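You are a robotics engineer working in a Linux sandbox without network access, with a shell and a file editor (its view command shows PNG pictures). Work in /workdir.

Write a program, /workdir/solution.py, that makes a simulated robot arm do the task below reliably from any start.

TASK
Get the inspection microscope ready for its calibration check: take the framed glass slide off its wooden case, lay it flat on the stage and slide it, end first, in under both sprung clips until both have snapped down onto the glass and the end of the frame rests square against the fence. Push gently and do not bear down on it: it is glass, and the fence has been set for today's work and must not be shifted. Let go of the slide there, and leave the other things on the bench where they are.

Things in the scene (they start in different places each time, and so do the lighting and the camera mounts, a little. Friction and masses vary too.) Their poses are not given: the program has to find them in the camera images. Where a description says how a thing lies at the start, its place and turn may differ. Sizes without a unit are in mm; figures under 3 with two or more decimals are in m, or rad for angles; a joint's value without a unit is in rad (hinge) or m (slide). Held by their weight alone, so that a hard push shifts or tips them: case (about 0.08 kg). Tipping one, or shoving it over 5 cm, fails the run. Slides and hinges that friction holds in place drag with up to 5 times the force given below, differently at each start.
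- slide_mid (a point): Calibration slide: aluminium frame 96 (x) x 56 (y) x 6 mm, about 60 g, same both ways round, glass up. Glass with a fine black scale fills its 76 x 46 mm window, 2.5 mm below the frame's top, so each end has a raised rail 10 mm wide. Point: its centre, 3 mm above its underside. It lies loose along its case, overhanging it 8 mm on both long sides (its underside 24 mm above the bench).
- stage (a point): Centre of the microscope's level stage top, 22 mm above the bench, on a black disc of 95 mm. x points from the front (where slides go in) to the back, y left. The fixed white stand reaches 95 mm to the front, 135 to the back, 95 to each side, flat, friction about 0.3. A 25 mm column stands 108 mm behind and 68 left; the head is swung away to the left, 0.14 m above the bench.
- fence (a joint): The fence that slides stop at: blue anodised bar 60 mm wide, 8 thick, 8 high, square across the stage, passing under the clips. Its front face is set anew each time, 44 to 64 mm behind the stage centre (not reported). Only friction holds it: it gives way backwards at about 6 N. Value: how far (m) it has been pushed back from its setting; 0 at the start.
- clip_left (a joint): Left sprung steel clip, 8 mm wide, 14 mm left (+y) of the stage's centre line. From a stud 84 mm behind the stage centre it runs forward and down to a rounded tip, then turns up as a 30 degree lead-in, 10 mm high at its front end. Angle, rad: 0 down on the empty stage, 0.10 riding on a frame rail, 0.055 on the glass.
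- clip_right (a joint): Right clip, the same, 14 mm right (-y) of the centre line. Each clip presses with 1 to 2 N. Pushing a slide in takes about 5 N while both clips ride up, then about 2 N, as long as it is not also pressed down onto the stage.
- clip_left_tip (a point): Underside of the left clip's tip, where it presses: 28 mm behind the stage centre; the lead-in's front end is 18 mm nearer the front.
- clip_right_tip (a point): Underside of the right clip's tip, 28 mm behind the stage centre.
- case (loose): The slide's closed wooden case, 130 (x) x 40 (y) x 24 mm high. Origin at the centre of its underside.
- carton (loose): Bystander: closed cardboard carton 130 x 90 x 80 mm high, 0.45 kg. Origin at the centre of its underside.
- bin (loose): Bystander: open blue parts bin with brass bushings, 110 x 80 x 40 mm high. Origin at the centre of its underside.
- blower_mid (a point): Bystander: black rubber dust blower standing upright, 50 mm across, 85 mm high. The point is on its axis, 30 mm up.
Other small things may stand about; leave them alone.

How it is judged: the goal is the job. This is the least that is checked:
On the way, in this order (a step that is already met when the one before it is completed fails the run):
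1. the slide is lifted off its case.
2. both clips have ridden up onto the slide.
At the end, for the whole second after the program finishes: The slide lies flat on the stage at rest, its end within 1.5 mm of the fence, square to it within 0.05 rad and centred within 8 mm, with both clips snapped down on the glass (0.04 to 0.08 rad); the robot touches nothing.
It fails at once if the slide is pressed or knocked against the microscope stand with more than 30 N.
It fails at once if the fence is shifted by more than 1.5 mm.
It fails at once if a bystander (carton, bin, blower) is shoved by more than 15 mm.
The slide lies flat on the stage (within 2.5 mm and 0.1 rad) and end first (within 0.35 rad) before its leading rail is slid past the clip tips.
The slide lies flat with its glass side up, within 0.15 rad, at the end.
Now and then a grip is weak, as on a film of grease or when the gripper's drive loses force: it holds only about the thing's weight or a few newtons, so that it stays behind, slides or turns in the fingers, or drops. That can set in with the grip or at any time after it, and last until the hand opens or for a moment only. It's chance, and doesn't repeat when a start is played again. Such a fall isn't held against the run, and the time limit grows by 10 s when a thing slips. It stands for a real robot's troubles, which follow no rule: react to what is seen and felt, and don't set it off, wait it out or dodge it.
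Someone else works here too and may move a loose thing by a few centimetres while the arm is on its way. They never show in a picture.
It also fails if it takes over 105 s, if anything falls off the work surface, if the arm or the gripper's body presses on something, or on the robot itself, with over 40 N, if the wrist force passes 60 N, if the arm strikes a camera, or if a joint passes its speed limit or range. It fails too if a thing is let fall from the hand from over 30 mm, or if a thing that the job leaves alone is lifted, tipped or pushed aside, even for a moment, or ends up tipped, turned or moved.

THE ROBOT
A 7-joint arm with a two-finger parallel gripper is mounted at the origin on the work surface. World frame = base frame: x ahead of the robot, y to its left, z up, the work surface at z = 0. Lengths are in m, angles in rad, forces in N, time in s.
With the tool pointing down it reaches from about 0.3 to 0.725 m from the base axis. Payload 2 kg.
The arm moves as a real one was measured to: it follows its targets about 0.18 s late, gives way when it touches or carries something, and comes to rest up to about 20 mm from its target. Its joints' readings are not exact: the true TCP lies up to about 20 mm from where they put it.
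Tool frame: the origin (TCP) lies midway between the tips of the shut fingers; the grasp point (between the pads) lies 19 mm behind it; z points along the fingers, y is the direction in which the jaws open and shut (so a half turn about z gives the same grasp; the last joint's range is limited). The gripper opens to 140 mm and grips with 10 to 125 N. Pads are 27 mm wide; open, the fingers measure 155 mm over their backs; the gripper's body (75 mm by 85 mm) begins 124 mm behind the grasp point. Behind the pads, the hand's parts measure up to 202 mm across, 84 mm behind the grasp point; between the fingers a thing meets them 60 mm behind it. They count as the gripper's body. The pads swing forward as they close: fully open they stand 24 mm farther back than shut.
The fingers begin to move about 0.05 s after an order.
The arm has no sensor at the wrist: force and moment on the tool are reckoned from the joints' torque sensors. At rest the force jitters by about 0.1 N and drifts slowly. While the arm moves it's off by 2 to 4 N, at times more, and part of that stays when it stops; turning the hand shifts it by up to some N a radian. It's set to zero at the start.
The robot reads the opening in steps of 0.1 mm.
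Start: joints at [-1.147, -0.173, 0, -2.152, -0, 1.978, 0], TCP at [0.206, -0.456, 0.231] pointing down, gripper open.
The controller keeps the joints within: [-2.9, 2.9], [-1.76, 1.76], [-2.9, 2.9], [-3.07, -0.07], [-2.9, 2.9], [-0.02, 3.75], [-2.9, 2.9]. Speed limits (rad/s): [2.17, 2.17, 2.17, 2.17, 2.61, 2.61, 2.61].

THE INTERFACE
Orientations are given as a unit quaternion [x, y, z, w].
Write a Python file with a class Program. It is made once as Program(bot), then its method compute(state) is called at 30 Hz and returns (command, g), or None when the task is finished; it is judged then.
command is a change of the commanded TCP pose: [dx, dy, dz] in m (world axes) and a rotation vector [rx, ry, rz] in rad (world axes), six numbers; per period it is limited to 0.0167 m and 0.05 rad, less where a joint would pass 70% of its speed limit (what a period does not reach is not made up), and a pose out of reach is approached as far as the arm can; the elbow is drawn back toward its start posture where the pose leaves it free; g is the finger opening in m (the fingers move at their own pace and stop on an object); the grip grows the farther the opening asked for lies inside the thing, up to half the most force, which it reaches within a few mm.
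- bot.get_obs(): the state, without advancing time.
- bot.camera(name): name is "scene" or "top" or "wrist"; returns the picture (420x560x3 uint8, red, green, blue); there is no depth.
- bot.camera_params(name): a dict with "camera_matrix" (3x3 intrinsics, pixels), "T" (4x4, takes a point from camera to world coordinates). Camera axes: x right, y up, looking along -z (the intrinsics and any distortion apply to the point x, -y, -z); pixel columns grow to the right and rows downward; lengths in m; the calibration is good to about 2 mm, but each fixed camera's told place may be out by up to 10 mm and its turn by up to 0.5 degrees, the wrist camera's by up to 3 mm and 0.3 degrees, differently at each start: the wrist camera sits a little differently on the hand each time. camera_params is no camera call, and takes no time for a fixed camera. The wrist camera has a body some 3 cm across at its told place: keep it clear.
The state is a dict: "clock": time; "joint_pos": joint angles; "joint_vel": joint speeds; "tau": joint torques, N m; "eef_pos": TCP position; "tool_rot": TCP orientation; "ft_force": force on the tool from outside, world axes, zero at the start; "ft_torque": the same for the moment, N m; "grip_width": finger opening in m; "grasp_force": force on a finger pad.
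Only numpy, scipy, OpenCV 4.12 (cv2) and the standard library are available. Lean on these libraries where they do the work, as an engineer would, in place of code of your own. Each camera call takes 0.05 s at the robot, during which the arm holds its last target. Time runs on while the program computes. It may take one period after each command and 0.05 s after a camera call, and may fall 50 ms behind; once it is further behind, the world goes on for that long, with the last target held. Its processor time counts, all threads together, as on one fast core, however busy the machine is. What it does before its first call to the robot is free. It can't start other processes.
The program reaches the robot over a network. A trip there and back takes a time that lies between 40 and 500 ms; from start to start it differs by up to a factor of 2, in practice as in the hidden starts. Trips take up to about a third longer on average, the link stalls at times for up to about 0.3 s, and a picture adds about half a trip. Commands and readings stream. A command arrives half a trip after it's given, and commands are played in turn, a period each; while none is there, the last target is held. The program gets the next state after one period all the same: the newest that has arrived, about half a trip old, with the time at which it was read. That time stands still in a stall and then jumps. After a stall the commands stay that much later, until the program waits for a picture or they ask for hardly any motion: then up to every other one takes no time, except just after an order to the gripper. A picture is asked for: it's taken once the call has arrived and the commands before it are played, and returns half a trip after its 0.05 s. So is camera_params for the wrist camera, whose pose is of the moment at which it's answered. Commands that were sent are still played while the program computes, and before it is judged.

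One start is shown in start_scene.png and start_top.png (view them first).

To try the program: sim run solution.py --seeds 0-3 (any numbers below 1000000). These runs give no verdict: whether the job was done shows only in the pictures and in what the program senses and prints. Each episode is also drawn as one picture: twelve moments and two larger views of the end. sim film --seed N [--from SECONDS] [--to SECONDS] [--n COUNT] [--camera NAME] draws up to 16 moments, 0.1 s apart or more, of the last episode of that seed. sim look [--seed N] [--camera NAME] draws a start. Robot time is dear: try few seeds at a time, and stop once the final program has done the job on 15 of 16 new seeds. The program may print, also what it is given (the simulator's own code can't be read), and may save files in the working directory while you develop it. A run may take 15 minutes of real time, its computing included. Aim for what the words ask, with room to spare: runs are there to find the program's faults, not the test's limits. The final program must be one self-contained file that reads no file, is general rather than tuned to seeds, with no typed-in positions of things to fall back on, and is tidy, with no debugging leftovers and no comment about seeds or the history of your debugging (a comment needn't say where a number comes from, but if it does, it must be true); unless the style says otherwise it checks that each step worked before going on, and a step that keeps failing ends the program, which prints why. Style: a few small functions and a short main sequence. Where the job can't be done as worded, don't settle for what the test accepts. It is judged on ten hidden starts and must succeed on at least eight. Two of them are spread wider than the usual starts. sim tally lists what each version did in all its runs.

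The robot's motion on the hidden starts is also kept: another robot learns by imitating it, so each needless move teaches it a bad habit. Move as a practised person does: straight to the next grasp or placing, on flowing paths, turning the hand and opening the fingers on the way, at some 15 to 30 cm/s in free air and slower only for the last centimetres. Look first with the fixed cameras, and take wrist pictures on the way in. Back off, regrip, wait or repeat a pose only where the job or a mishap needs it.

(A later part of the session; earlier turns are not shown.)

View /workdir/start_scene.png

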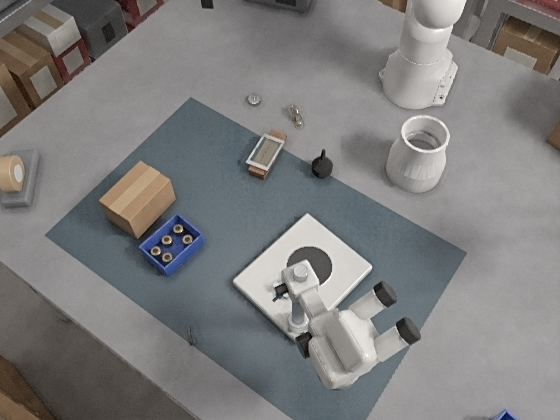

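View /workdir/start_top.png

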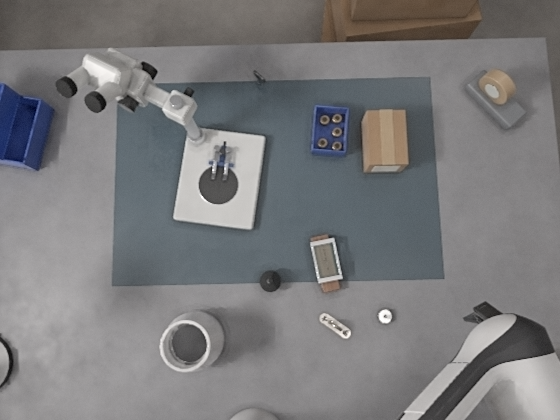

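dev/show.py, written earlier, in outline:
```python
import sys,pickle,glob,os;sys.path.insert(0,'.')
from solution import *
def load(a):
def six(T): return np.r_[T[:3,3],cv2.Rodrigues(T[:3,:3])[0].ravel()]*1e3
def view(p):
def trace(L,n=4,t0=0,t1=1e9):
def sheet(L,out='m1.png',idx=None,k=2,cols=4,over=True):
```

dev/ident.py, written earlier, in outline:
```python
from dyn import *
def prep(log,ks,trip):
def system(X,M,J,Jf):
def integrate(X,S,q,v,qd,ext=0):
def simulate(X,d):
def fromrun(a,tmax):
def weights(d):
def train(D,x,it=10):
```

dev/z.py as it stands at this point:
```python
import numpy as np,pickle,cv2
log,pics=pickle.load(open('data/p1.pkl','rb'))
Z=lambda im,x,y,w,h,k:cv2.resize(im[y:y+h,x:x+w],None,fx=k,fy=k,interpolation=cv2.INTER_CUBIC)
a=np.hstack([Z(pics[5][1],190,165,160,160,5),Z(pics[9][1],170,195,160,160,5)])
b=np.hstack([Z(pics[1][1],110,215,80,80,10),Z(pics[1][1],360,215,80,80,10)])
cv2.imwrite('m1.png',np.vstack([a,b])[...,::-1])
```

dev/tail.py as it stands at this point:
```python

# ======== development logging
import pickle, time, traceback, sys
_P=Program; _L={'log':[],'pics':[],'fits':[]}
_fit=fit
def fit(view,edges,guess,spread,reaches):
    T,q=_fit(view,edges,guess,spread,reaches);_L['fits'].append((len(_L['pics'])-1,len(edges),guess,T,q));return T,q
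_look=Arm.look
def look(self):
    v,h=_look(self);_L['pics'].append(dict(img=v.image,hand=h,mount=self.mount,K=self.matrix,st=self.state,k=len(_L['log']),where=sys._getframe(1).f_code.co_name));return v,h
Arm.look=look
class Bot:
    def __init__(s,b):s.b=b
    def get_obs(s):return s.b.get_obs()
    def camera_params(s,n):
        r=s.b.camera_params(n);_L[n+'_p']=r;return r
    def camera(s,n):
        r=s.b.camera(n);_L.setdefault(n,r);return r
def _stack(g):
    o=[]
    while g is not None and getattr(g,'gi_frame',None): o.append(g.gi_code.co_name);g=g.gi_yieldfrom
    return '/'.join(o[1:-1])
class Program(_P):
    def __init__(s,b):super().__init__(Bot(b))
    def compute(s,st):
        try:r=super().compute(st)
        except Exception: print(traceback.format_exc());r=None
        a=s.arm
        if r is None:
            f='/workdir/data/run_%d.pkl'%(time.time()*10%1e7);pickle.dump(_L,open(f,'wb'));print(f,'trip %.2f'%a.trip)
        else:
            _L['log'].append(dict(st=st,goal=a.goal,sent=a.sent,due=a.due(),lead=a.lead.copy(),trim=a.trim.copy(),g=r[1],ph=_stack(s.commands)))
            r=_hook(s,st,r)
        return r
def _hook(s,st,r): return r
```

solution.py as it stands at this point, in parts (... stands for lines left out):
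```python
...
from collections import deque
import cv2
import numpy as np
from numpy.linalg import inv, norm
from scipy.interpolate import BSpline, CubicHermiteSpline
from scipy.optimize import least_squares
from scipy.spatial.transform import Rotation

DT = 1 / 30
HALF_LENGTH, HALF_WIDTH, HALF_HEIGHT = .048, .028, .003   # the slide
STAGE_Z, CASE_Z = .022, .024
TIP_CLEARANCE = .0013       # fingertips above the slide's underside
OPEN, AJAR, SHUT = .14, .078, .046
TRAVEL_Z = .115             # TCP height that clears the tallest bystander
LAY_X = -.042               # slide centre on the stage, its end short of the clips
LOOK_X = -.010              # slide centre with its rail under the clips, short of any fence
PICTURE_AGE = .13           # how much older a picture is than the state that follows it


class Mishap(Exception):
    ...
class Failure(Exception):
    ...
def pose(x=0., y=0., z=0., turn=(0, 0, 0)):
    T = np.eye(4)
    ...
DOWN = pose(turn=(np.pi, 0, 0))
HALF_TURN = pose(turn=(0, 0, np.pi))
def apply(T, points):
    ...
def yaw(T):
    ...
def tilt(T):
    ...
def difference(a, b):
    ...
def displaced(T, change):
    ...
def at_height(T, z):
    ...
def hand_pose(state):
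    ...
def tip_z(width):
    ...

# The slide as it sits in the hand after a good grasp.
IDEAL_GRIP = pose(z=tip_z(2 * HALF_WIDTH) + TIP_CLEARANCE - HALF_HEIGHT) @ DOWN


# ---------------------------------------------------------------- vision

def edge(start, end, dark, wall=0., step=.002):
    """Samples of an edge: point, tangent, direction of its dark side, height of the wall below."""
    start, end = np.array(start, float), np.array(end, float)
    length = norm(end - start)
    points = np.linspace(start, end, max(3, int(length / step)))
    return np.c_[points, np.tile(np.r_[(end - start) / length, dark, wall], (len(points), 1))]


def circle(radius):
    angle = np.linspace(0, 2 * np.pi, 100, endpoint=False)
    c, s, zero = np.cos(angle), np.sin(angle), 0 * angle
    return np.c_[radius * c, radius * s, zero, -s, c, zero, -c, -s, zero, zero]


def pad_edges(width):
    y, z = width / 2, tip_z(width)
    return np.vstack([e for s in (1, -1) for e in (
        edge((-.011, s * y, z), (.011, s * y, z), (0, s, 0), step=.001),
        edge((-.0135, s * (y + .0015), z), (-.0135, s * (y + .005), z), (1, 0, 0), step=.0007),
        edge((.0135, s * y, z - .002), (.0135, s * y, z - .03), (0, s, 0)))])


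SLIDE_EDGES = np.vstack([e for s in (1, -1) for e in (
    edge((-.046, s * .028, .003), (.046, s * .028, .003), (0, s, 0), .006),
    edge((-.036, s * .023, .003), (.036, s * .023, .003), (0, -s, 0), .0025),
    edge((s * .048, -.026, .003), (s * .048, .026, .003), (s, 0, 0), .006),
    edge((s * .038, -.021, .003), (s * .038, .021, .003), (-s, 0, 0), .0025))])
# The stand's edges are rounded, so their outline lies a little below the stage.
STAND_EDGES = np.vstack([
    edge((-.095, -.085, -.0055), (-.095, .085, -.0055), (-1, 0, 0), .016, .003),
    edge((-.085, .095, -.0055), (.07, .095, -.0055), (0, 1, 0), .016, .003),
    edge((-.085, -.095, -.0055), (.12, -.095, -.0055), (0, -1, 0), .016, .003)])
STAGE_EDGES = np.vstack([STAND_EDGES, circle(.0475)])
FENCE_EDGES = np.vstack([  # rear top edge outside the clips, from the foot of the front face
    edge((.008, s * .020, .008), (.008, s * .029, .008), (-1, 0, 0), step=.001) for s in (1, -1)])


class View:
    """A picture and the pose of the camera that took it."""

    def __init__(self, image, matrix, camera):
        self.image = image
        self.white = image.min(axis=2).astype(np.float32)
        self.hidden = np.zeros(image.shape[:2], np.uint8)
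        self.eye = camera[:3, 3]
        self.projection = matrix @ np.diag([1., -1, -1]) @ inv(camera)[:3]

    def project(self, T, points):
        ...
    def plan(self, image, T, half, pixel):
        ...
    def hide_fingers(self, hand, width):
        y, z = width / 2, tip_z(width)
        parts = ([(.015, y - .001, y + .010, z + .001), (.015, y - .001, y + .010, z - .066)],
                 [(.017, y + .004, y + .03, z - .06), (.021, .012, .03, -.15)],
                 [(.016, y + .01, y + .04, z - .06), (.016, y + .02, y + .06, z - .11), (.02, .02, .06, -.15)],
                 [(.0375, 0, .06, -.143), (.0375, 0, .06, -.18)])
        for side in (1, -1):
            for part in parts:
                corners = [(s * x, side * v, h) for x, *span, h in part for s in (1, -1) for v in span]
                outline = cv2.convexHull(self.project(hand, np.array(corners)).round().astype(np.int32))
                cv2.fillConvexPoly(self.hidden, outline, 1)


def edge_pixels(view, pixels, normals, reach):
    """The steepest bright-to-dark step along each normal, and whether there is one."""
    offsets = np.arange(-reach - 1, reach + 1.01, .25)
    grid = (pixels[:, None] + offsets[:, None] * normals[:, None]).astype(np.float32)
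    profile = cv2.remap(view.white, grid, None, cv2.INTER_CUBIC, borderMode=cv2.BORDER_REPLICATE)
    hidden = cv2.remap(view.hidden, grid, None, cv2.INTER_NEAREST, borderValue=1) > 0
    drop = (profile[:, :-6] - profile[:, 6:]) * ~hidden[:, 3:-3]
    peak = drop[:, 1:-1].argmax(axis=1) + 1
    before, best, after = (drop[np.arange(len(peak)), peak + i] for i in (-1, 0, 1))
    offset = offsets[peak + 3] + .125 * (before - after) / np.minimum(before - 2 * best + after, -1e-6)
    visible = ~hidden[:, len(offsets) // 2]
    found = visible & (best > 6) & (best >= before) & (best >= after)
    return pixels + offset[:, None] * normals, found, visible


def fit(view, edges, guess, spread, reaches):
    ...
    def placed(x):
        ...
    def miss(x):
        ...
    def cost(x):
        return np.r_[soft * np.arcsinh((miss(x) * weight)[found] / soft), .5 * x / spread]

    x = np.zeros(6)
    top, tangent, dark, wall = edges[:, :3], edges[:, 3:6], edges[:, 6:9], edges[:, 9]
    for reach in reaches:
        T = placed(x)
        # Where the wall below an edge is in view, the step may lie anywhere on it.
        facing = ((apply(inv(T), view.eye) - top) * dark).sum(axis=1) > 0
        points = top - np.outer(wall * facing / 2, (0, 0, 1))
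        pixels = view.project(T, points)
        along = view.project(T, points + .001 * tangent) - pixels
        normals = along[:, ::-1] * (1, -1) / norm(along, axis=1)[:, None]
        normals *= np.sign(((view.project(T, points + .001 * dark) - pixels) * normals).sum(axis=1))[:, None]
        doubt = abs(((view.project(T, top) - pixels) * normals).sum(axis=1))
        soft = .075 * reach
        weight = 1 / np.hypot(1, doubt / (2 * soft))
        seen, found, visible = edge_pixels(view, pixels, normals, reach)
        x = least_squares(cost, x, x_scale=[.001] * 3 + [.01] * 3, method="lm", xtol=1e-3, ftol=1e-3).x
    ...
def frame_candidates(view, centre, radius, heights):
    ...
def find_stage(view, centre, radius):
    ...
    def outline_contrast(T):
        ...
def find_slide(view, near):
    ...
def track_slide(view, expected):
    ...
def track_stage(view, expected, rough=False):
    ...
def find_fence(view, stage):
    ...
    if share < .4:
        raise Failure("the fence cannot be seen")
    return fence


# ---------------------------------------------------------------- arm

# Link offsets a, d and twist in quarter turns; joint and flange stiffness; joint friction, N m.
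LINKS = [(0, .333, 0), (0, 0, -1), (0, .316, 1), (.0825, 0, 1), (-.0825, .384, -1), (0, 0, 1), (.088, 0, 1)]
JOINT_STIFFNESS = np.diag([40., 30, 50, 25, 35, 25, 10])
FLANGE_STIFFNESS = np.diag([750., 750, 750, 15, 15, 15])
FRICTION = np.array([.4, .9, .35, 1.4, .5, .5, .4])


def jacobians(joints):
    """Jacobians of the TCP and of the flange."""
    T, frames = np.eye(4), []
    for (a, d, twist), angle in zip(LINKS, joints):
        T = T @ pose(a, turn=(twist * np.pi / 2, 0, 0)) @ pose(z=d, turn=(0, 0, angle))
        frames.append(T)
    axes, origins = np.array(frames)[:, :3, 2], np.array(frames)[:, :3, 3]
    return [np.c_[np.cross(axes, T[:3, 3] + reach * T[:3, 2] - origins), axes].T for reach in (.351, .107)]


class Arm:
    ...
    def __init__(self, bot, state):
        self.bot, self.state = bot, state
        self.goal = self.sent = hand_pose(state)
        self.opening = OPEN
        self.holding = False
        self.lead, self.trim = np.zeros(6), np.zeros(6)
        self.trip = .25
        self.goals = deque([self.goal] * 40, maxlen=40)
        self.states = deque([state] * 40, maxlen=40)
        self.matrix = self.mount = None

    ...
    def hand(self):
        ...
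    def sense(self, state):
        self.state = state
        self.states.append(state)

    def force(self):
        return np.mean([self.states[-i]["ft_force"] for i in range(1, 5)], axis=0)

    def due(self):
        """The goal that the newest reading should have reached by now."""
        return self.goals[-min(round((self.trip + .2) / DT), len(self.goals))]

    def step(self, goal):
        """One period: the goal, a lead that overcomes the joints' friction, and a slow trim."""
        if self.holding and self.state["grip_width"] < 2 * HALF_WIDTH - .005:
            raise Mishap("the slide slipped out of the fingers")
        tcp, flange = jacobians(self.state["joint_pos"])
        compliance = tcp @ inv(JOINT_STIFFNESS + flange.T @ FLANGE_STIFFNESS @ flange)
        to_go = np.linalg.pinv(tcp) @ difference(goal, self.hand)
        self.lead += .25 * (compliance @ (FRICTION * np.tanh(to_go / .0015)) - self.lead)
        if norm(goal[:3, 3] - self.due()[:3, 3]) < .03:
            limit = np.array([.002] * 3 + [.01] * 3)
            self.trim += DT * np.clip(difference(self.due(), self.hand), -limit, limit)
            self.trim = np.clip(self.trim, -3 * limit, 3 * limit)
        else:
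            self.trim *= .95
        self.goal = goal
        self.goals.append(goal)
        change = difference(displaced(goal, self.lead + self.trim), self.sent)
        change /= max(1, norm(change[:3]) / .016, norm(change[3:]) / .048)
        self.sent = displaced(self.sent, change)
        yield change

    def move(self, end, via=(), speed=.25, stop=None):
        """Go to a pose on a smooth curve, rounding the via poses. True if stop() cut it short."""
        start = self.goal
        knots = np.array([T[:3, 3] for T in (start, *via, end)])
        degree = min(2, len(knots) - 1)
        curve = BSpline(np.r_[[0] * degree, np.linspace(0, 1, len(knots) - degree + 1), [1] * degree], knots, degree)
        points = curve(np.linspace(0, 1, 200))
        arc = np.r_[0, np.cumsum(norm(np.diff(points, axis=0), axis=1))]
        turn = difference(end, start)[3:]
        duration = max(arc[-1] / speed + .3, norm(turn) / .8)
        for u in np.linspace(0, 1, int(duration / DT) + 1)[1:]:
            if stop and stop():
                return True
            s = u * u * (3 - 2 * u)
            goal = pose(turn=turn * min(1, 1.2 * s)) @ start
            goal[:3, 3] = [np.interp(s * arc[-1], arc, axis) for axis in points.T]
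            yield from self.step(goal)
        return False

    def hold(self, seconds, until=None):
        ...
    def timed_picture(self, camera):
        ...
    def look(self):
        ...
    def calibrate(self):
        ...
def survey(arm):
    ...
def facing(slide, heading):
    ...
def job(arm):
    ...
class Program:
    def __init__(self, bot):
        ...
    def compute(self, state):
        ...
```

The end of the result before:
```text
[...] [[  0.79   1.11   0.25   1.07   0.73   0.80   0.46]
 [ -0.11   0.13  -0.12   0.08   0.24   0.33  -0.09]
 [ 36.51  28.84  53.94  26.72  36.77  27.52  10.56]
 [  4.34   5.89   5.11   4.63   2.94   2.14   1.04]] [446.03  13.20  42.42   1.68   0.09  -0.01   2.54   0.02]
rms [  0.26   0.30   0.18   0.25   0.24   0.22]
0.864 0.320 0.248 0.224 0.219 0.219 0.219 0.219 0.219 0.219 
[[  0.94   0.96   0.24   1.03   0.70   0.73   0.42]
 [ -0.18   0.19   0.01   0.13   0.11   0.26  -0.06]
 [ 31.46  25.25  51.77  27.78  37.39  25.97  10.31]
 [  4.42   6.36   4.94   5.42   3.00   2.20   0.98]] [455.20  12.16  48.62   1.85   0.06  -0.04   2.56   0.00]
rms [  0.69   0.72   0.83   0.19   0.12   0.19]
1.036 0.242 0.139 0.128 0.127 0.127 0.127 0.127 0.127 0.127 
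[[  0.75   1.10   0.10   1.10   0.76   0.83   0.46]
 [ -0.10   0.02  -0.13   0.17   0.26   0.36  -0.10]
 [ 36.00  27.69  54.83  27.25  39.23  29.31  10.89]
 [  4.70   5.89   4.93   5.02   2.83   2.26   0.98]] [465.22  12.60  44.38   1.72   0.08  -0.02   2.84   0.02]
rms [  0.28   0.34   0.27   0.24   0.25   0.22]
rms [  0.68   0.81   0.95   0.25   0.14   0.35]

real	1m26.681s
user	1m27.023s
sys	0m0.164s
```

```bash
cd /workdir; python3 - <<'E'
s=open('solution.py').read()
s=s.replace('''        self.white = image.min(axis=2).astype(np.float32)
''','''        self.white = 2 * image.min(axis=2).astype(np.float32) - image.max(axis=2)
''')
s=s.replace('''def edge(start, end, dark, wall=0., step=.002):
    """Samples of an edge: point, tangent, direction of its dark side, height of the wall below."""''','''def edge(start, end, dark, wall=0., step=.002, either_way=False):
    """Samples of an edge: point, tangent, direction of its dark side, height of the wall below,
    and whether that side may be the brighter one too."""''')
s=s.replace("length, dark, wall], (len","length, dark, wall, either_way], (len").replace("-c, -s, zero, zero]","-c, -s, zero, zero, zero]")
s=s.replace("(0, s, 0), .006)","(0, s, 0), .006, either_way=True)").replace("(s, 0, 0), .006)","(s, 0, 0), .006, either_way=True)")
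s=s.replace("def edge_pixels(view, pixels, normals, reach)","def edge_pixels(view, pixels, normals, either_way, reach)").replace("edge_pixels(view, pixels, normals, reach)","edge_pixels(view, pixels, normals, edges[:, 10] > 0, reach)")
s=s.replace("    peak = drop[","    drop[either_way] = abs(drop[either_way])\n    peak = drop[")
s=s.replace("[(.0375, 0, .06, -.143), (.0375, 0, .06, -.18)]","[(.0375, 0, .06, -.1)]")
s=s.replace(""",
                 [(.0375, 0, .06, -.1)])""",")")
s=s.replace("outline, 1)\n","outline, 1)\n        self.hidden[int(self.project(hand, np.array([PALM_EDGE]))[0, 1]):] = 1\n")
s=s.replace("class View:","PALM_EDGE = (-.005, 0, -.1435)\n\n\nclass View:")
open('solution.py','w').write(s)
E
cat > dev/a6.py <<'E'
from show import *
L=load(-1);ims=[];L['fits']=[];stage=pose(.604,.1632,.0256,(0,0,-.3018))
for i,p in enumerate(L['pics']):
    v=view(p);H=p['hand']
    print(v.project(H,np.array([[x,0,-.1435] for x in(-.01,-.005,0,.02)])).ravel())
    g=pose(.5802,-.2408,.0308,(0,0,-.22)) if i<2 else H@IDEAL_GRIP
    T,q=fit(v,SLIDE_EDGES,g,[.005]*3+[.02,.02,.05],(4,2,1.5));L['fits'].append((i,len(SLIDE_EDGES),g,T,q))
    print(i,six(T),'%.2f'%q,'in hand',six(inv(IDEAL_GRIP)@inv(H)@T))
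    if i>1:
        S=track_stage(v,stage);print('   stage',six(S),'slide on stage',six(inv(S)@T))
    P,q=fit(v.__class__(p['img'],p['K'],p['mount']),pad_edges(max(p['st']['grip_width'],.056)),np.eye(4),[.004]*3+[.003]*3,(3,1.5));print('   pads',six(P),q)
    ims.append(np.clip(v.white[130:360,160:400],0,255).astype(np.uint8)//(1+v.hidden[130:360,160:400]))
sheet(L,idx=[1,2,3,5],k=4,cols=2);cv2.imwrite('m2.png',cv2.resize(np.hstack(ims[2:]),None,fx=2,fy=2))
E
python3 dev/a6.py
```

View /workdir/m1.png

View /workdir/m2.png

```text
[270.8 353.1 271.0 367.5 271.1 381.6 271.7 434.8]
0 [582.6 -241.3  31.9 -11.3   0.7 -218.0] 1.00 in hand [ 16.0 -10.4 -77.1 -20.1  -3.0  32.5]
   pads [ -0.3   0.4  -0.3  -0.5   0.2  -1.0] 0.6219512195121951
[270.8 353.1 271.0 367.5 271.1 381.6 271.7 434.8]
1 [580.1 -240.7  30.8 -18.2  -4.1 -218.5] 0.99 in hand [ -1.1   0.9 -10.5 -16.7   2.5   1.5]
   pads [ -1.3   0.4  -0.9   0.2   0.0   0.7] 0.7948717948717948
[270.8 353.1 271.0 367.5 271.1 381.6 271.7 434.8]
2 [550.5 182.5  92.7 -21.8 -14.7 -293.1] 0.64 in hand [ -0.7  -0.3  -1.2 -13.5 -21.4   2.4]
   stage [605.8 164.1  24.3  -0.9  -5.3 -300.8] slide on stage [-57.9   1.2  68.8 -19.2 -12.3   7.8]
   pads [  0.6   0.0  -2.6   0.1  -0.1   0.5] 0.3974358974358974
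[270.8 353.1 271.0 367.5 271.1 381.6 271.7 434.8]
3 [564.6 175.1  31.6 -25.5  -2.0 -311.5] 0.79 in hand [ -1.2   0.2   1.2 -20.6  -0.5  -8.7]
   stage [603.4 163.3  25.3  -0.7  -7.2 -302.6] slide on stage [-40.5  -0.3   6.6 -25.3   1.4  -8.9]
   pads [  0.2  -0.7  -4.0  -0.0  -0.1   0.2] 0.3717948717948718
[270.8 353.1 271.0 367.5 271.1 381.6 271.7 434.8]
4 [565.1 175.3  32.2 -29.7  -7.5 -302.2] 0.79 in hand [ -1.2   0.1   1.2 -18.5  -1.8  -8.6]
   stage [603.7 163.8  26.2  -0.5  -8.0 -301.9] slide on stage [-40.2  -0.4   6.4 -28.8  -3.9  -0.2]
   pads [ -0.9   0.4  -7.9   0.1   0.0   0.3] 0.24358974358974358
[270.8 353.1 271.0 367.5 271.1 381.6 271.7 434.8]
5 [579.4 170.6  32.9 -19.8   8.9 -298.0] 0.70 in hand [ -1.2   0.1   1.3 -10.8  -6.1  -8.1]
   stage [604.0 163.1  26.2  -1.4  -7.6 -301.9] slide on stage [-25.7  -0.1   6.9 -20.5  13.4   4.0]
   pads [  0.9  -0.4  -2.0   0.0  -0.1  -0.1] 0.3974358974358974
```

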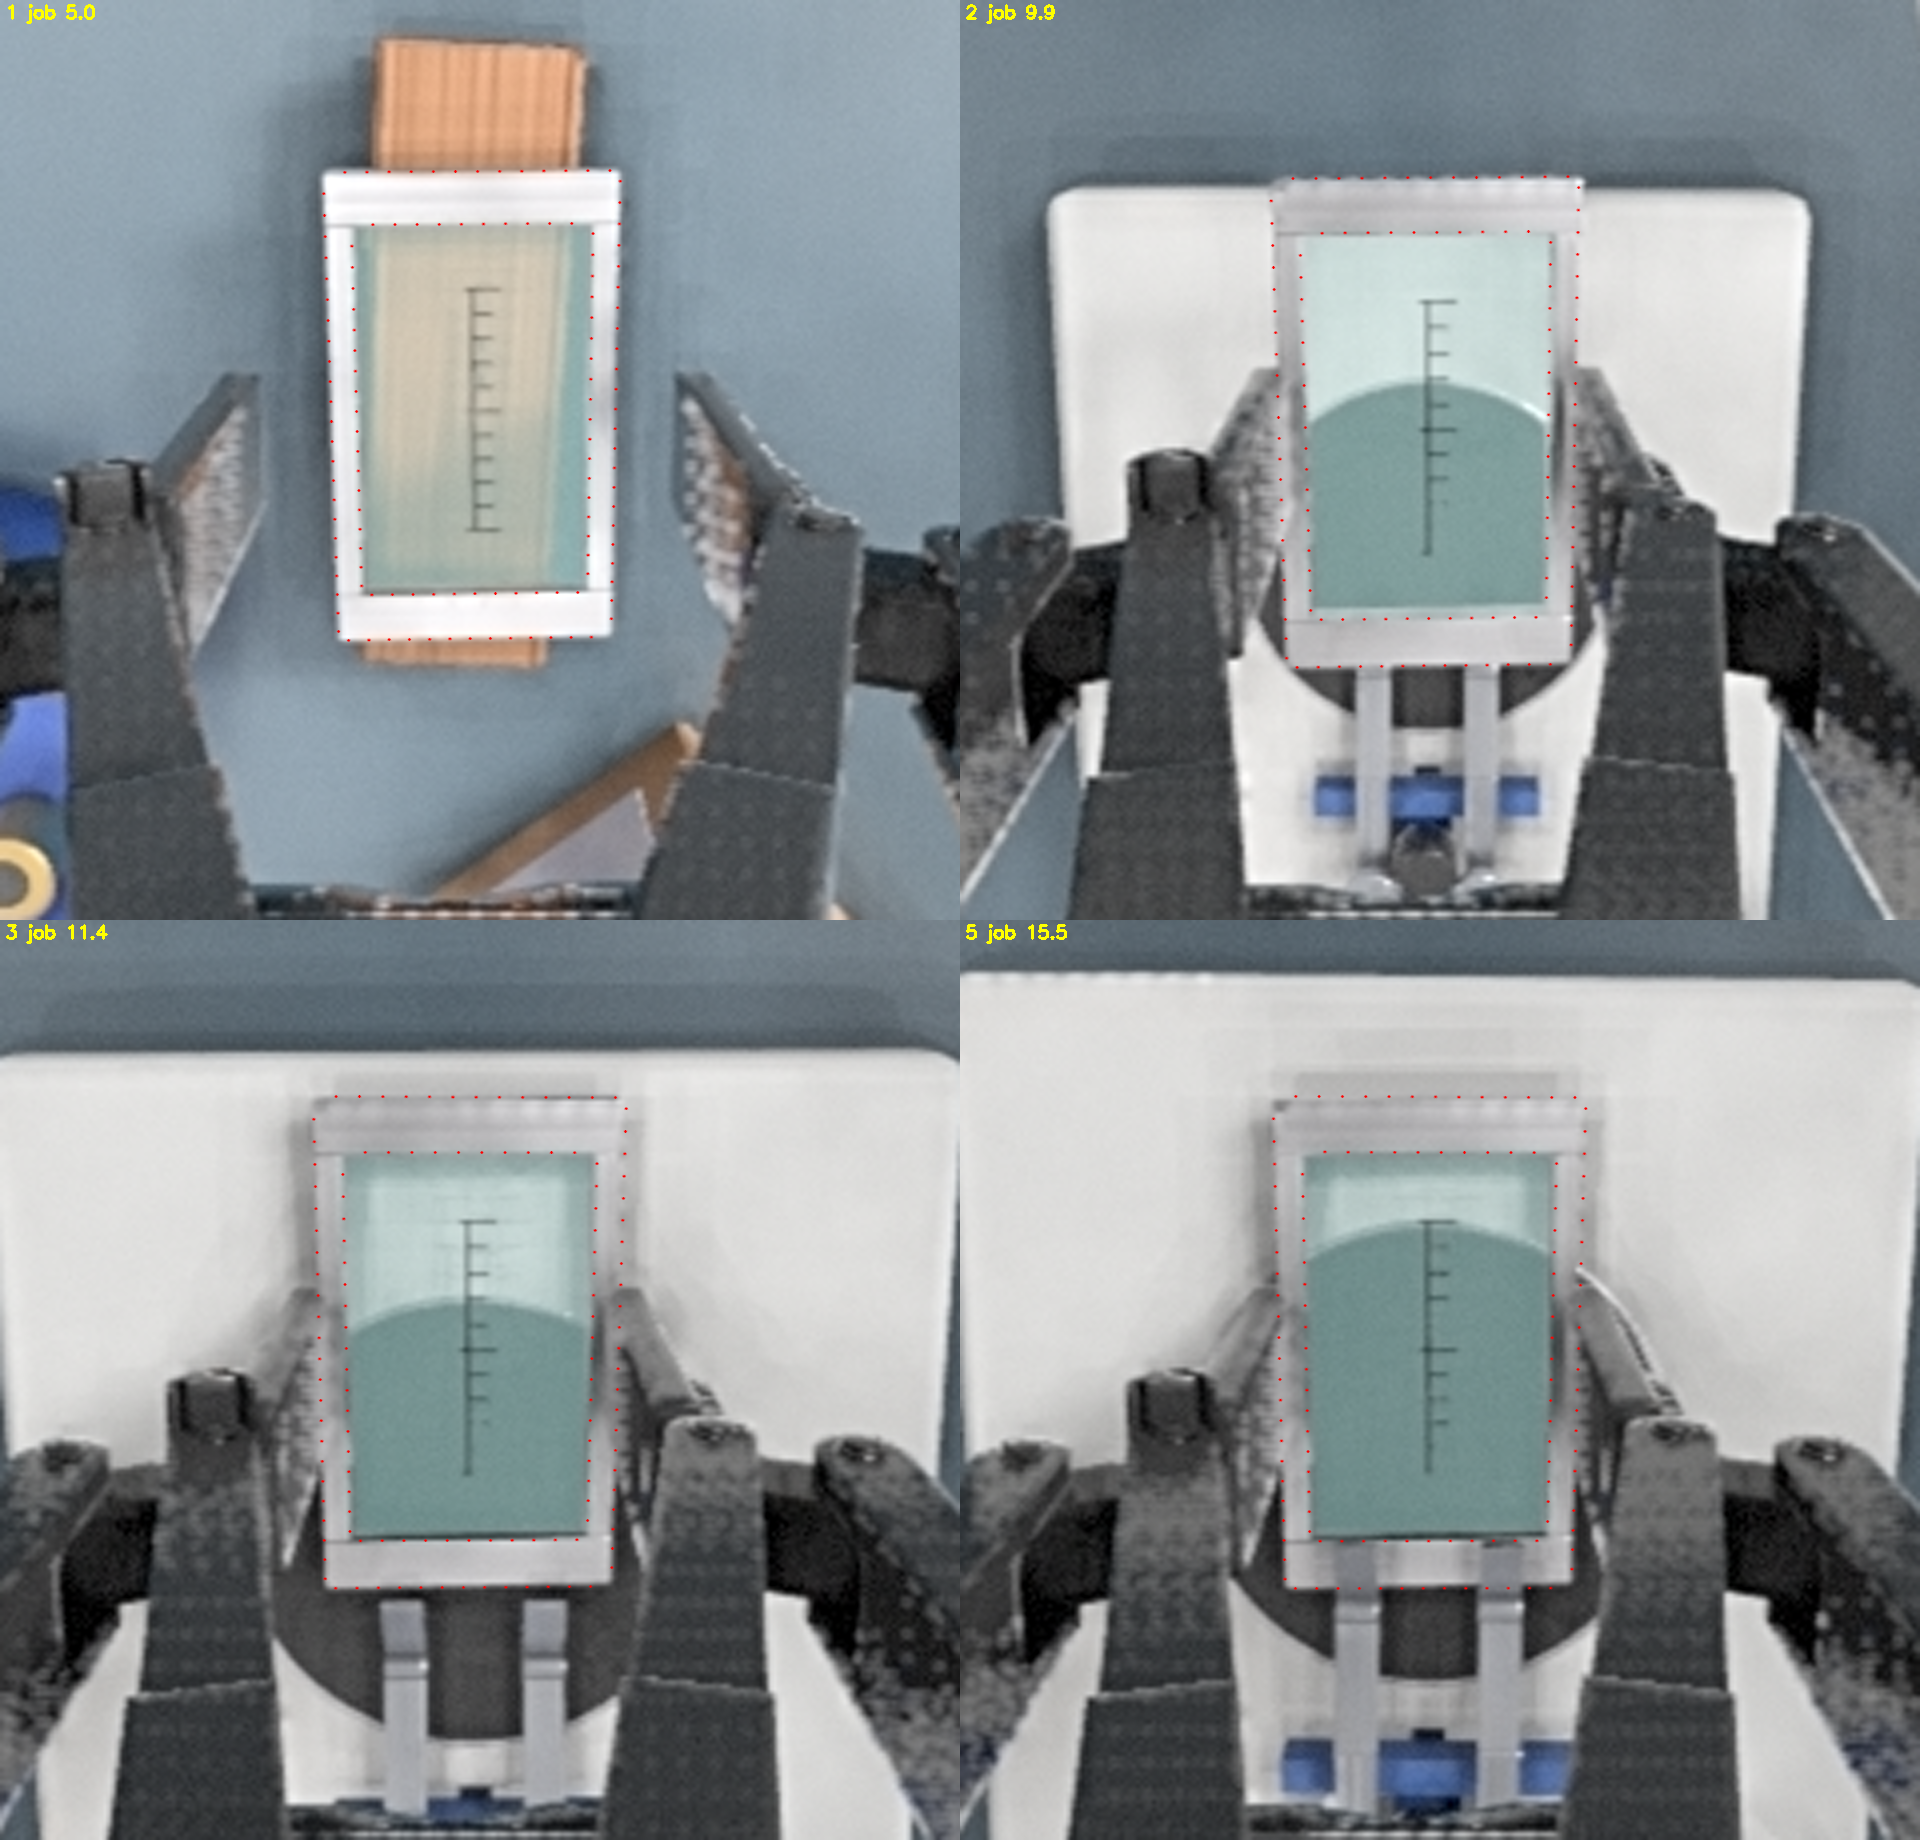

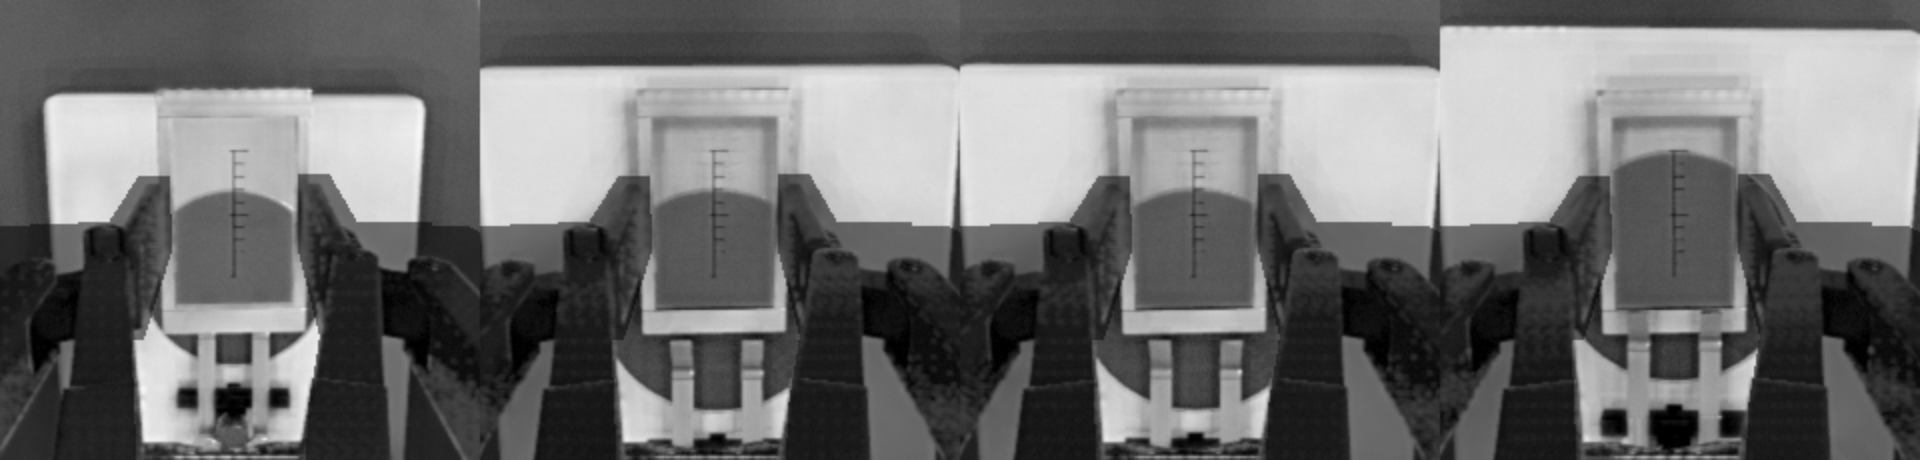

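```bash
cd /workdir; python3 - <<'E'
s=open('solution.py').read()
s=s.replace('''def edge(start, end, dark, wall=0., step=.002, either_way=False):
    """Samples of an edge: point, tangent, direction of its dark side, height of the wall below,
    and whether that side may be the brighter one too."""''','''def edge(start, end, dark, wall=0., step=.002):
    """Samples of an edge: point, tangent, direction of its dark side, height of the wall below."""''')
s=s.replace(", wall, either_way]",", wall]").replace("-c, -s, zero, zero, zero]","-c, -s, zero, zero]").replace(", either_way=True","").replace("either_way, reach","reach").replace("edges[:, 10] > 0, ","").replace("    drop[either_way] = abs(drop[either_way])\n","")
s=s.replace("PALM_EDGE = (-.005","PALM_EDGE = (-.011")
s=s.replace("normals, found, visible","normals, best * found, visible").replace("seen, found, visible = edge_pixels(view, pixels, normals, reach)\n","seen, contrast, visible = edge_pixels(view, pixels, normals, reach)\n        found = contrast > 0\n        weight = np.minimum(contrast / 40, 1) / np.hypot(1, doubt / (2 * soft))\n").replace("        weight = 1 / np.hypot(1, doubt / (2 * soft))\n","")
s=s.replace("soft * np.arcsinh((miss(x) * weight)[found] / soft)","soft * weight * np.arcsinh(miss(x) / soft)")
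open('solution.py','w').write(s)
E
cat >> dev/show.py <<'E'
def resid(v,T,E):
    p=E[:,:3];u=v.project(T,p);a=v.project(T,p+.001*E[:,3:6])-u;n=a[:,::-1]*(1,-1)/norm(a,axis=1)[:,None];n*=np.sign(((v.project(T,p+.001*E[:,6:9])-u)*n).sum(1))[:,None]
    s,c,vis=edge_pixels(v,u,n,2.5);r=((s-u)*n).sum(1);key=np.cumsum(np.r_[0,(abs(np.diff(E[:,3:9],axis=0)).sum(1)>.5)])
    return ' '.join('%5.2f(%3.0f)'%(np.median(r[(key==k)&(c>0)]),np.median(c[(key==k)&(c>0)])) if ((key==k)&(c>0)).sum()>3 else '   -      ' for k in range(key[-1]+1))
E
cat > dev/a6.py <<'E'
from show import *
L=load(-1);stage=pose(.604,.1632,.0256,(0,0,-.3018))
for i,p in enumerate(L['pics']):
    v=view(p);H=p['hand']
    g=pose(.5802,-.2408,.0308,(0,0,-.22)) if i<2 else H@IDEAL_GRIP
    T,q=fit(v,SLIDE_EDGES,g,[.005]*3+[.01,.01,.05],(4,2,1.5))
    print(i,six(T),'%.2f'%q,'in hand',six(inv(IDEAL_GRIP)@inv(H)@T),resid(v,T,SLIDE_EDGES))
    if i>1:
        S=track_stage(v,stage);print('   stage',six(S),'slide on stage',six(inv(S)@T),resid(v,S,STAGE_EDGES))
log,pics=pickle.load(open('data/p1.pkl','rb'))
d=pickle.load(open(sorted(glob.glob('data/p0*'))[0],'rb'));K=d['wrist_p']['camera_matrix'];M=inv(hand_pose(d['st']))@d['wrist_p']['T']
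T,q=fit(View(d['wrist'],K,M),pad_edges(.1399),np.eye(4),[.004]*3+[.003]*3,(8,3,1.5));M=inv(T)@M;print(six(T),resid(View(d['wrist'],K,M),np.eye(4),pad_edges(.1399)))
for n,im,a,b,k in pics[7:11]:
    v=view(dict(img=im,K=K,hand=hand_pose(b),mount=M,st=b));S=track_stage(v,pose(.488,.147,.026,(0,0,.262)));print(six(S),b['eef_pos']*1e3,resid(v,S,STAGE_EDGES))
E
python3 dev/a6.py
```

```text
0 [582.5 -241.3  32.0  -3.2   1.2 -217.8] 1.00 in hand [ 15.8 -10.4 -76.9 -12.2  -1.6  32.7]  0.14(105)  0.23( 82) -0.07(120) -0.15( 99)  0.13(124)  0.35( 75) -0.13(122) -0.04( 66)
1 [580.1 -240.7  30.9  -5.6  -1.0 -218.2] 0.99 in hand [ -1.1   0.9 -10.5  -4.5   7.0   1.9] -0.04( 89)  0.05( 67) -0.14(124) -0.20(107)  0.08(124)  0.23( 68) -0.23(115) -0.01( 61)
2 [550.4 181.9  93.7  -4.5   3.9 -277.7] 0.53 in hand [ -0.7  -0.9  -0.2   0.8  -0.6  17.8] -0.10( 70)  0.49( 41)  0.01(102)    -        0.18( 92)  0.46( 35)  0.04( 91) -1.18( 13)
   stage [605.8 164.0  24.3  -0.8  -5.3 -301.0] slide on stage [-57.9   0.6  69.8  -4.9   8.5  23.3]  0.98( 85) -0.13(115) -0.11( 96) -0.14( 75)
3 [564.5 175.1  31.6 -10.6  -4.7 -311.5] 0.67 in hand [ -1.3   0.2   1.3  -5.5  -1.0  -8.7] -0.18( 18)  0.12( 35) -0.28(113)  0.05(137) -0.02( 38)  0.04( 31) -0.90( 30)  0.02( 33)
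   stage [603.4 163.3  25.3  -0.8  -7.0 -303.5] slide on stage [-40.6  -0.3   6.7 -10.0   0.7  -7.9]  0.77( 91) -0.17(116) -0.11( 95) -0.38( 82)
4 [565.0 175.3  32.3 -16.7  -8.5 -302.1] 0.67 in hand [ -1.3   0.1   1.3  -5.6  -0.8  -8.5] -0.23( 16) -0.00( 34) -0.42(110)  0.05(136) -0.11( 33)  0.00( 29) -0.98( 25)  0.03( 34)
   stage [603.8 163.7  26.1  -0.8  -7.7 -302.4] slide on stage [-40.4  -0.5   6.6 -15.5  -3.2   0.4]  0.97( 92) -0.11(112) -0.11( 95) -0.29( 81)
5 [579.3 170.7  32.9 -11.8  14.0 -298.9] 0.69 in hand [ -1.3   0.1   1.3  -3.7   0.2  -8.9] -0.19( 18)  0.04( 37)  0.12(102) -0.12( 79)  0.02( 36) -0.00( 30) -0.86( 14)  0.01( 45)
   stage [604.0 163.1  26.2  -1.4  -7.6 -301.9] slide on stage [-25.8  -0.1   6.9 -13.4  19.7   3.0]  0.02(108) -0.15(110) -0.24( 89) -0.45( 78)
[ -0.4   2.8  -3.9  -0.7   0.1  -1.3]  0.01( 61)  1.53( 58) -0.03( 51) -0.01( 55)  2.09( 22)  0.02( 58)
[489.5 146.0  27.0  -0.8  -1.5 258.8] [415.0 150.9 139.6]  1.02( 63) -0.06( 70) -0.02(100) -0.02( 81)
[488.2 147.6  26.1   0.4  -5.5 259.9] [415.3 151.3  60.5]  1.74( 57) -0.11( 75) -0.11(105) -0.07( 91)
[488.3 147.7  25.5  -2.3  -4.6 259.7] [457.3 163.4  59.5]  0.13( 68) -0.07( 64)  0.01(102)  0.02( 77)
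[487.5 148.7  25.4   0.2  -1.2 264.1] [416.6 151.1  25.2]  2.31( 55) -0.08( 75) -0.03(106) -0.01( 99)
```

```bash
cd /workdir; cat > dev/id2.py <<'E'
import ident
from ident import *
ident.SC[14:28]*=.02; ident.X0[28]=400
D=[prep(*old()),fromrun(2185186,10.95)]
x=np.load('data/x.npy');x[14:28]=X0[14:28]
x=train(D,x,7);np.save('data/x.npy',x)
E
python3 dev/id2.py
```

```text
0.183 0.126 0.126 0.126 0.126 0.126 0.126 
[[  0.80   1.08   0.12   1.00   0.68   0.73   0.42]
 [ -0.12   0.02  -0.10   0.21   0.23   0.32  -0.09]
 [ 40.00  29.99  50.00  25.00  35.00  25.00  10.00]
 [  4.00   6.00   5.00   5.00   3.00   2.00   1.00]] [414.32  11.70  42.52   1.68   0.08  -0.02   2.66   0.01]
rms [  0.29   0.37   0.25   0.24   0.26   0.21]
rms [  0.71   0.86   0.95   0.25   0.16   0.34]
```

```bash
cd /workdir; python3 - <<'E'
s=open('solution.py').read()
a=s.index("# Link offsets");b=s.index("def jacobians")
s=s[:a]+'''# Link offsets a and d, and twist in quarter turns.
LINKS = [(0, .333, 0), (0, 0, -1), (0, .316, 1), (.0825, 0, 1), (-.0825, .384, -1), (0, 0, 1), (.088, 0, 1)]
# A spring and friction model of the arm, fitted to its recorded motion.
JOINT_STIFFNESS = np.diag([40., 30, 50, 25, 35, 25, 10])
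FLANGE_STIFFNESS = np.diag([410., 410, 410, 12, 12, 12])
FRICTION = np.array([.8, 1.08, .15, 1., .68, .73, .42])
TORQUE_BIAS = np.array([-.12, 0, -.1, .21, .23, .32, -.09])
SAG = 2.7           # unbalanced weight at the flange, N
ELBOW_RETURN = .02  # share of joint 3 that the controller takes back each period
LAG = .15


'''+s[b:]
a=s.index("    def due(self)");b=s.index("    def move(self")
s=s[:a]+'''    def due(self):
        """The goal that the newest reading should have reached by now."""
        return self.goals[-round((self.trip + LAG) / DT)]

    def step(self, goal):
        """One period: the goal, a slow trim, and the lead that overcomes friction and load."""
        if self.holding and self.state["grip_width"] < SHUT + .003:
            raise Mishap("the slide slipped out of the fingers")
        aim = displaced(self.goal, self.trim)
        if norm(goal[:3, 3] - self.goals[-round((self.trip + LAG + .2) / DT)][:3, 3]) < .03:
            error = np.clip(difference(self.due(), self.hand), -TRIM_LIMIT / 2, TRIM_LIMIT / 2)
            self.trim = np.clip(self.trim + GAIN / (self.trip + .3) * DT * error * self.trimmed, -TRIM_LIMIT, TRIM_LIMIT)
        else:
            self.trim *= .97
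        self.goal = goal
        self.goals.append(goal)

        joints = self.state["joint_pos"]
        tcp, flange = jacobians(joints)
        drift = -ELBOW_RETURN * joints[2] * np.eye(7)[2]
        advance = drift + np.linalg.pinv(tcp) @ (difference(displaced(goal, self.trim), aim) - tcp @ drift)
        self.slip += np.clip(advance / WID, -.3, .3)
        self.slip = np.clip(self.slip, -1, 1)
        torque = COMP * FRICTION * self.slip - TORQUE_BIAS + SAG * flange[2] + self.load @ tcp[:3]
        lead = tcp @ np.linalg.solve(JOINT_STIFFNESS + flange.T @ FLANGE_STIFFNESS @ flange, torque)

        change = difference(displaced(goal, self.trim + lead), self.sent)
        change /= max(1, norm(change[:3]) / .016, norm(change[3:]) / .048)
        self.sent = displaced(self.sent, change)
        yield change

'''+s[b:]
s=s.replace("LAG = .15\n","LAG = .15\nTRIM_LIMIT = np.array([.004] * 3 + [.02] * 3)\nGAIN, COMP, WID = .5, .9, .0007\n")
s=s.replace("self.goal = self.sent = hand_pose(state)","self.goal = hand_pose(state)\n        self.sent = pose(z=.002) @ self.goal")
s=s.replace("self.lead, self.trim = np.zeros(6), np.zeros(6)","self.slip, self.trim, self.trimmed, self.load = np.zeros(7), np.zeros(6), np.ones(6), np.zeros(3)")
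s=s.replace("s = u * u * (3 - 2 * u)","s = u ** 3 * (10 - 15 * u + 6 * u * u)").replace("pose(turn=turn * min(1, 1.2 * s))","pose(turn=turn * s)")
s=s.replace("SHUT = .14, .078, .046","SHUT = .14, .078, .044")
open('solution.py','w').write(s)
E
sed -i "s/lead=a.lead.copy(),/load=a.load.copy(),/" dev/tail.py
cat > dev/fake.py <<'E'
from ident import *
import solution as S
XF=np.load('data/x.npy')
class World:
    def __init__(w,seed,trip,contact=None):
        r=w.r=np.random.default_rng(seed);X=XF.copy();X[:7]*=r.uniform(.8,1.2,7);X[7:14]*=r.uniform(.7,1.3,7);w.X=X[None];w.trip=trip
        w.q=Q0[None].copy();w.v=0*w.q;w.qd=Q0.copy();w.T=fk(Q0);w.t=-1;w.k=0;w.cmds=[];w.hist=[];w.now=0;w.free=0;w.contact=contact;w.F=np.zeros(3);w.run(0)
    def run(w,t):
        while w.t<t:
            if w.cmds and w.cmds[0][0]<=w.t: c=w.cmds.pop(0)[1];w.T=displaced(w.T,c);w.qd=ikstep(w.qd,w.T,.02)
            if w.k%4==0: M,w.J,Jf=mats(w.q[0]);w.S=system(w.X,M,w.J,Jf)
            ext=0
            if w.contact: w.F=w.contact(fk(w.q[0]),w.J@w.v[0]);ext=w.F@w.J[:3]
            w.q,w.v=integrate(w.X,w.S,w.q,w.v,w.qd,ext);w.t+=H;w.k+=1;w.hist.append((w.t,w.q[0],w.v[0],w.F))
    def get_obs(w):
        w.run(w.now);t=w.now-w.trip/2-w.r.uniform(0,.03)
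        t,q,v,F=next(h for h in reversed(w.hist) if h[0]<=t);T=fk(q)
        return dict(clock=t,joint_pos=q,joint_vel=v,eef_pos=T[:3,3],tool_rot=Rotation.from_matrix(T[:3,:3]).as_quat(),ft_force=F,grip_width=.052,grasp_force=60)
    def camera(w,n): w.now+=w.trip+.05;w.run(w.now);w.shot=fk(next(h for h in reversed(w.hist) if h[0]<=w.now-w.trip/2-.13)[1]);return np.zeros((420,560,3),np.uint8)
    def drive(w,arm,g):
        for c in g: w.cmds.append((w.now+w.trip/2-.02,c));w.now+=DT;arm.sense(w.get_obs())
def scenario(seed,trip):
    w=World(seed,trip);r=w.r;arm=Arm(w,w.get_obs());arm.trip=trip;out=[]
    def pic(): arm.timed_picture('w');out.append(difference(arm.hand,w.shot))
    def err(): out.append(difference(arm.hand,arm.goal))
    sl=pose(r.uniform(.4,.6),r.uniform(-.35,-.1),.027,(0,0,r.uniform(-.8,.6)));sg=pose(r.uniform(.47,.6),r.uniform(.05,.17),.025,(0,0,r.uniform(-.3,.3)))
    jit=lambda s:pose(*r.normal(0,s,2),r.normal(0,s/3),(0,0,r.normal(0,s*3)))
    def g():
        yield from arm.move(at_height(sl@jit(.012)@DOWN,.105));pic()
        o=pose(z=.014)@sl@DOWN;yield from arm.move(o,[pose(z=.04)@o],.14);yield from arm.hold(.2);pic();err()
        yield from arm.move(sl@jit(.001)@DOWN,speed=.03);yield from arm.hold(trip+.2);err();yield from arm.hold(.5);err()
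        hv=at_height(sg@jit(.01)@pose(-.042)@DOWN,.085);yield from arm.move(hv,[at_height(arm.goal,.135),at_height(hv,.125)]);pic()
        o=pose(z=.008)@sg@pose(-.042)@DOWN;yield from arm.move(o,[pose(z=.025)@o],.12);yield from arm.hold(.2);pic();err()
        yield from arm.move(sg@pose(-.042)@DOWN,speed=.02);yield from arm.hold(trip+.2);err()
        yield from arm.move(sg@pose(-.01)@DOWN,speed=.02);yield from arm.hold(trip+.2);err()
    w.drive(arm,g());return np.array(out)*1e3
def one(a):
    S.GAIN,S.COMP,S.WID=a[0];return scenario(*a[1:])
if __name__=='__main__':
    from multiprocessing import Pool
    lab='pic0 pic1 pregrasp grasp grasp+.5 pic2 pic3 prelay lay slide'.split()
    with Pool(4) as P:
        for par in[(.5,.9,.0007),(.5,1.,.0007),(.8,.8,.0007),(.5,.9,.0002)]:
            o=np.array(P.map(one,[(par,s,(.1,.3,.5)[s%3]) for s in range(12)]));print(par)
            for l,m,e in zip(lab,o.mean(0),abs(o).max(0)): print('%9s'%l,m,e)
E
export OMP_NUM_THREADS=1; time python3 dev/fake.py
```

```text
(0.5, 0.9, 0.0007)
     pic0 [  3.0  -0.2  -0.7  -0.0  -0.7   7.3] [  4.9   2.9   1.9   3.8   2.7  14.5]
     pic1 [  0.3  -0.2   0.4  -0.4  -0.8   0.4] [  0.5   0.9   1.3   1.6   1.6   2.1]
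 pregrasp [ -1.7   0.5  -4.5   2.9   2.3   1.6] [  3.2   1.2   5.9   5.9   4.9   5.0]
    grasp [ -0.8  -0.2  -0.2  -0.2   1.3   0.1] [  1.4   0.7   0.8   2.8   2.9   3.9]
 grasp+.5 [  0.2  -0.3   0.2  -0.7  -0.1  -0.6] [  1.7   1.0   2.4   2.3   4.1   3.6]
     pic2 [  0.4  -1.7  -5.7   2.5   4.6  -3.7] [  1.2   2.7   8.5   4.2   7.7   8.6]
     pic3 [  0.1   0.4   0.0   0.3  -0.3   0.8] [  1.4   1.3   0.8   2.2   2.2   2.6]
   prelay [ -1.6  -0.6  -4.0   0.1   2.5   0.5] [  3.0   1.2   4.8   2.2   5.3   4.1]
      lay [ -0.1  -0.5   0.8  -1.4  -0.5   0.2] [  1.0   1.1   1.4   4.1   3.4   2.2]
    slide [  0.6   0.3  -0.4   0.6  -0.9  -0.5] [  2.1   0.6   0.6   1.2   3.9   2.8]
(0.5, 1.0, 0.0007)
     pic0 [  3.0  -0.2  -0.7  -0.0  -0.7   7.3] [  5.1   3.2   1.9   4.6   2.7  14.7]
     pic1 [  0.3  -0.0   0.5   0.1  -1.0   0.5] [  0.7   0.9   1.5   3.4   2.2   3.2]
 pregrasp [ -1.3   0.6  -4.9   2.3   1.2   1.3] [  2.7   1.2   6.4   4.4   4.6   4.0]
    grasp [ -0.7  -0.0  -0.5   0.2   1.0  -0.1] [  1.5   0.3   1.4   2.1   2.6   1.5]
 grasp+.5 [  0.7  -0.4   0.6  -0.5  -1.0   0.1] [  2.2   1.1   2.1   2.1   4.3   2.0]
     pic2 [  0.4  -1.8  -5.8   2.5   4.7  -3.3] [  1.3   2.8   8.7   4.3   7.8   8.6]
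     pic3 [  0.1   0.5   0.1   0.8  -0.2   0.8] [  1.2   1.6   0.7   3.7   1.9   3.1]
   prelay [ -1.3  -0.5  -4.5   0.3   1.5   0.6] [  2.2   1.1   5.2   2.2   4.2   3.3]
      lay [ -0.2  -0.3   0.5  -0.7  -0.5   0.7] [  0.8   0.7   0.9   2.6   3.1   2.2]
    slide [  0.4   0.2  -0.4   0.5   0.0  -0.4] [  1.3   0.6   0.7   2.0   1.3   2.9]
(0.8, 0.8, 0.0007)
     pic0 [  2.9  -0.2  -0.7  -0.0  -0.7   7.3] [  4.8   2.6   1.8   3.1   2.6  14.3]
     pic1 [  0.2  -0.2   0.3  -0.7  -0.7   0.2] [  0.5   0.9   1.1   1.5   1.2   1.8]
 pregrasp [ -2.1   0.5  -4.0   3.8   3.8   2.5] [  4.5   1.3   5.4   7.3   6.5   7.2]
    grasp [ -0.5  -0.3   0.6  -0.9   0.9   0.4] [  1.8   1.0   1.8   3.8   2.8   4.3]
 grasp+.5 [  0.3  -0.2   0.6  -0.9  -0.2  -1.5] [  1.7   1.1   2.1   4.8   4.2   6.3]
     pic2 [  0.4  -1.7  -5.6   2.5   4.5  -4.1] [  1.2   2.7   8.2   4.0   7.6   8.5]
     pic3 [  0.1   0.3   0.0  -0.1  -0.3   0.9] [  1.7   0.9   1.0   0.7   2.6   3.2]
   prelay [ -1.6  -0.6  -3.4   0.1   3.1   0.5] [  3.2   1.1   4.2   2.1   5.6   6.0]
      lay [  0.1  -0.5   1.8  -1.6  -0.7   0.3] [  1.7   1.5   2.6   5.6   5.6   1.4]
    slide [  0.5   0.3  -0.6   0.4  -0.4  -0.4] [  1.9   0.6   1.1   2.1   4.1   2.4]
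(0.5, 0.9, 0.0002)
     pic0 [  3.0  -0.2  -0.7  -0.1  -0.8   7.1] [  5.0   2.8   1.8   3.4   2.6  14.4]
     pic1 [  0.4  -0.3   0.8  -0.9  -1.2   0.4] [  0.8   1.2   1.9   2.2   2.6   2.2]
 pregrasp [ -1.6   0.4  -3.8   2.4   1.8   1.7] [  2.9   1.3   5.9   5.1   4.6   5.3]
    grasp [ -0.6  -0.2  -0.2   0.3   1.8   0.2] [  1.3   0.7   1.4   2.5   3.5   3.7]
 grasp+.5 [  0.2  -0.2   0.3  -0.2   0.7  -0.6] [  1.3   0.7   0.8   1.9   2.6   3.6]
     pic2 [  0.4  -1.7  -5.6   2.5   4.6  -3.7] [  1.2   2.7   8.5   4.2   7.7   8.6]
     pic3 [  0.2   0.4   0.2   0.3  -0.6   0.7] [  1.1   1.3   1.1   2.0   2.5   2.6]
   prelay [ -1.5  -0.7  -3.7   0.0   2.0   0.5] [  3.1   1.2   4.8   2.0   5.5   4.1]
      lay [ -0.0  -0.5   0.8  -1.3  -0.3   0.2] [  1.2   1.2   1.5   4.3   3.0   2.1]
    slide [  0.5   0.2  -0.4   0.6  -0.8  -0.5] [  1.4   0.5   0.7   1.4   3.3   2.5]

real	0m27.406s
user	1m32.419s
sys	0m0.235s
```

```bash
cd /workdir; sed -i 's/s = u \*\* 3 \* (10 - 15 \* u + 6 \* u \* u)/s = betainc(PA, PB, u)/; s/arc\[-1\] \/ speed + .3/arc[-1] \/ speed + T0/; s/^GAIN, COMP, WID = .*/GAIN, COMP, WID, PA, PB, T0, LAG = .5, .9, .0003, 2.5, 4, .5, .15/; s/^from scipy.spatial.*/&\nfrom scipy.special import betainc/' solution.py
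python3 - <<'E'
s=open('dev/fake.py').read()
s=s.replace("S.GAIN,S.COMP,S.WID=a[0]","S.GAIN,S.COMP,S.WID,S.PA,S.PB,S.T0,S.LAG=a[0]")
s=s.replace("[(.5,.9,.0007),(.5,1.,.0007),(.8,.8,.0007),(.5,.9,.0002)]","eval(sys.argv[1])").replace("speed=.03)","speed=.05)").replace("DOWN,speed=.02);yield from arm.hold(trip+.2);err()\n        yield from arm.move(sg@pose(-.01)","DOWN,speed=.04);yield from arm.hold(trip+.2);err()\n        yield from arm.move(sg@pose(-.01)").replace("arm.hold(.2)","arm.hold(.1)")
open('dev/fake.py','w').write(s)
E
export OMP_NUM_THREADS=1; python3 dev/fake.py "[(.5,.9,.0003,2.5,4,.6,.15),(.4,.9,.0003,2,3.5,.7,.12),(.4,.9,.0003,2,3,.7,.12),(.4,.9,.0003,2.2,4,.8,.1)]"
```

```text
  File "/workdir/dev/fake.py", line 43
    for par ineval(sys.argv[1]):
            ^^^^^^
SyntaxError: invalid syntax
```

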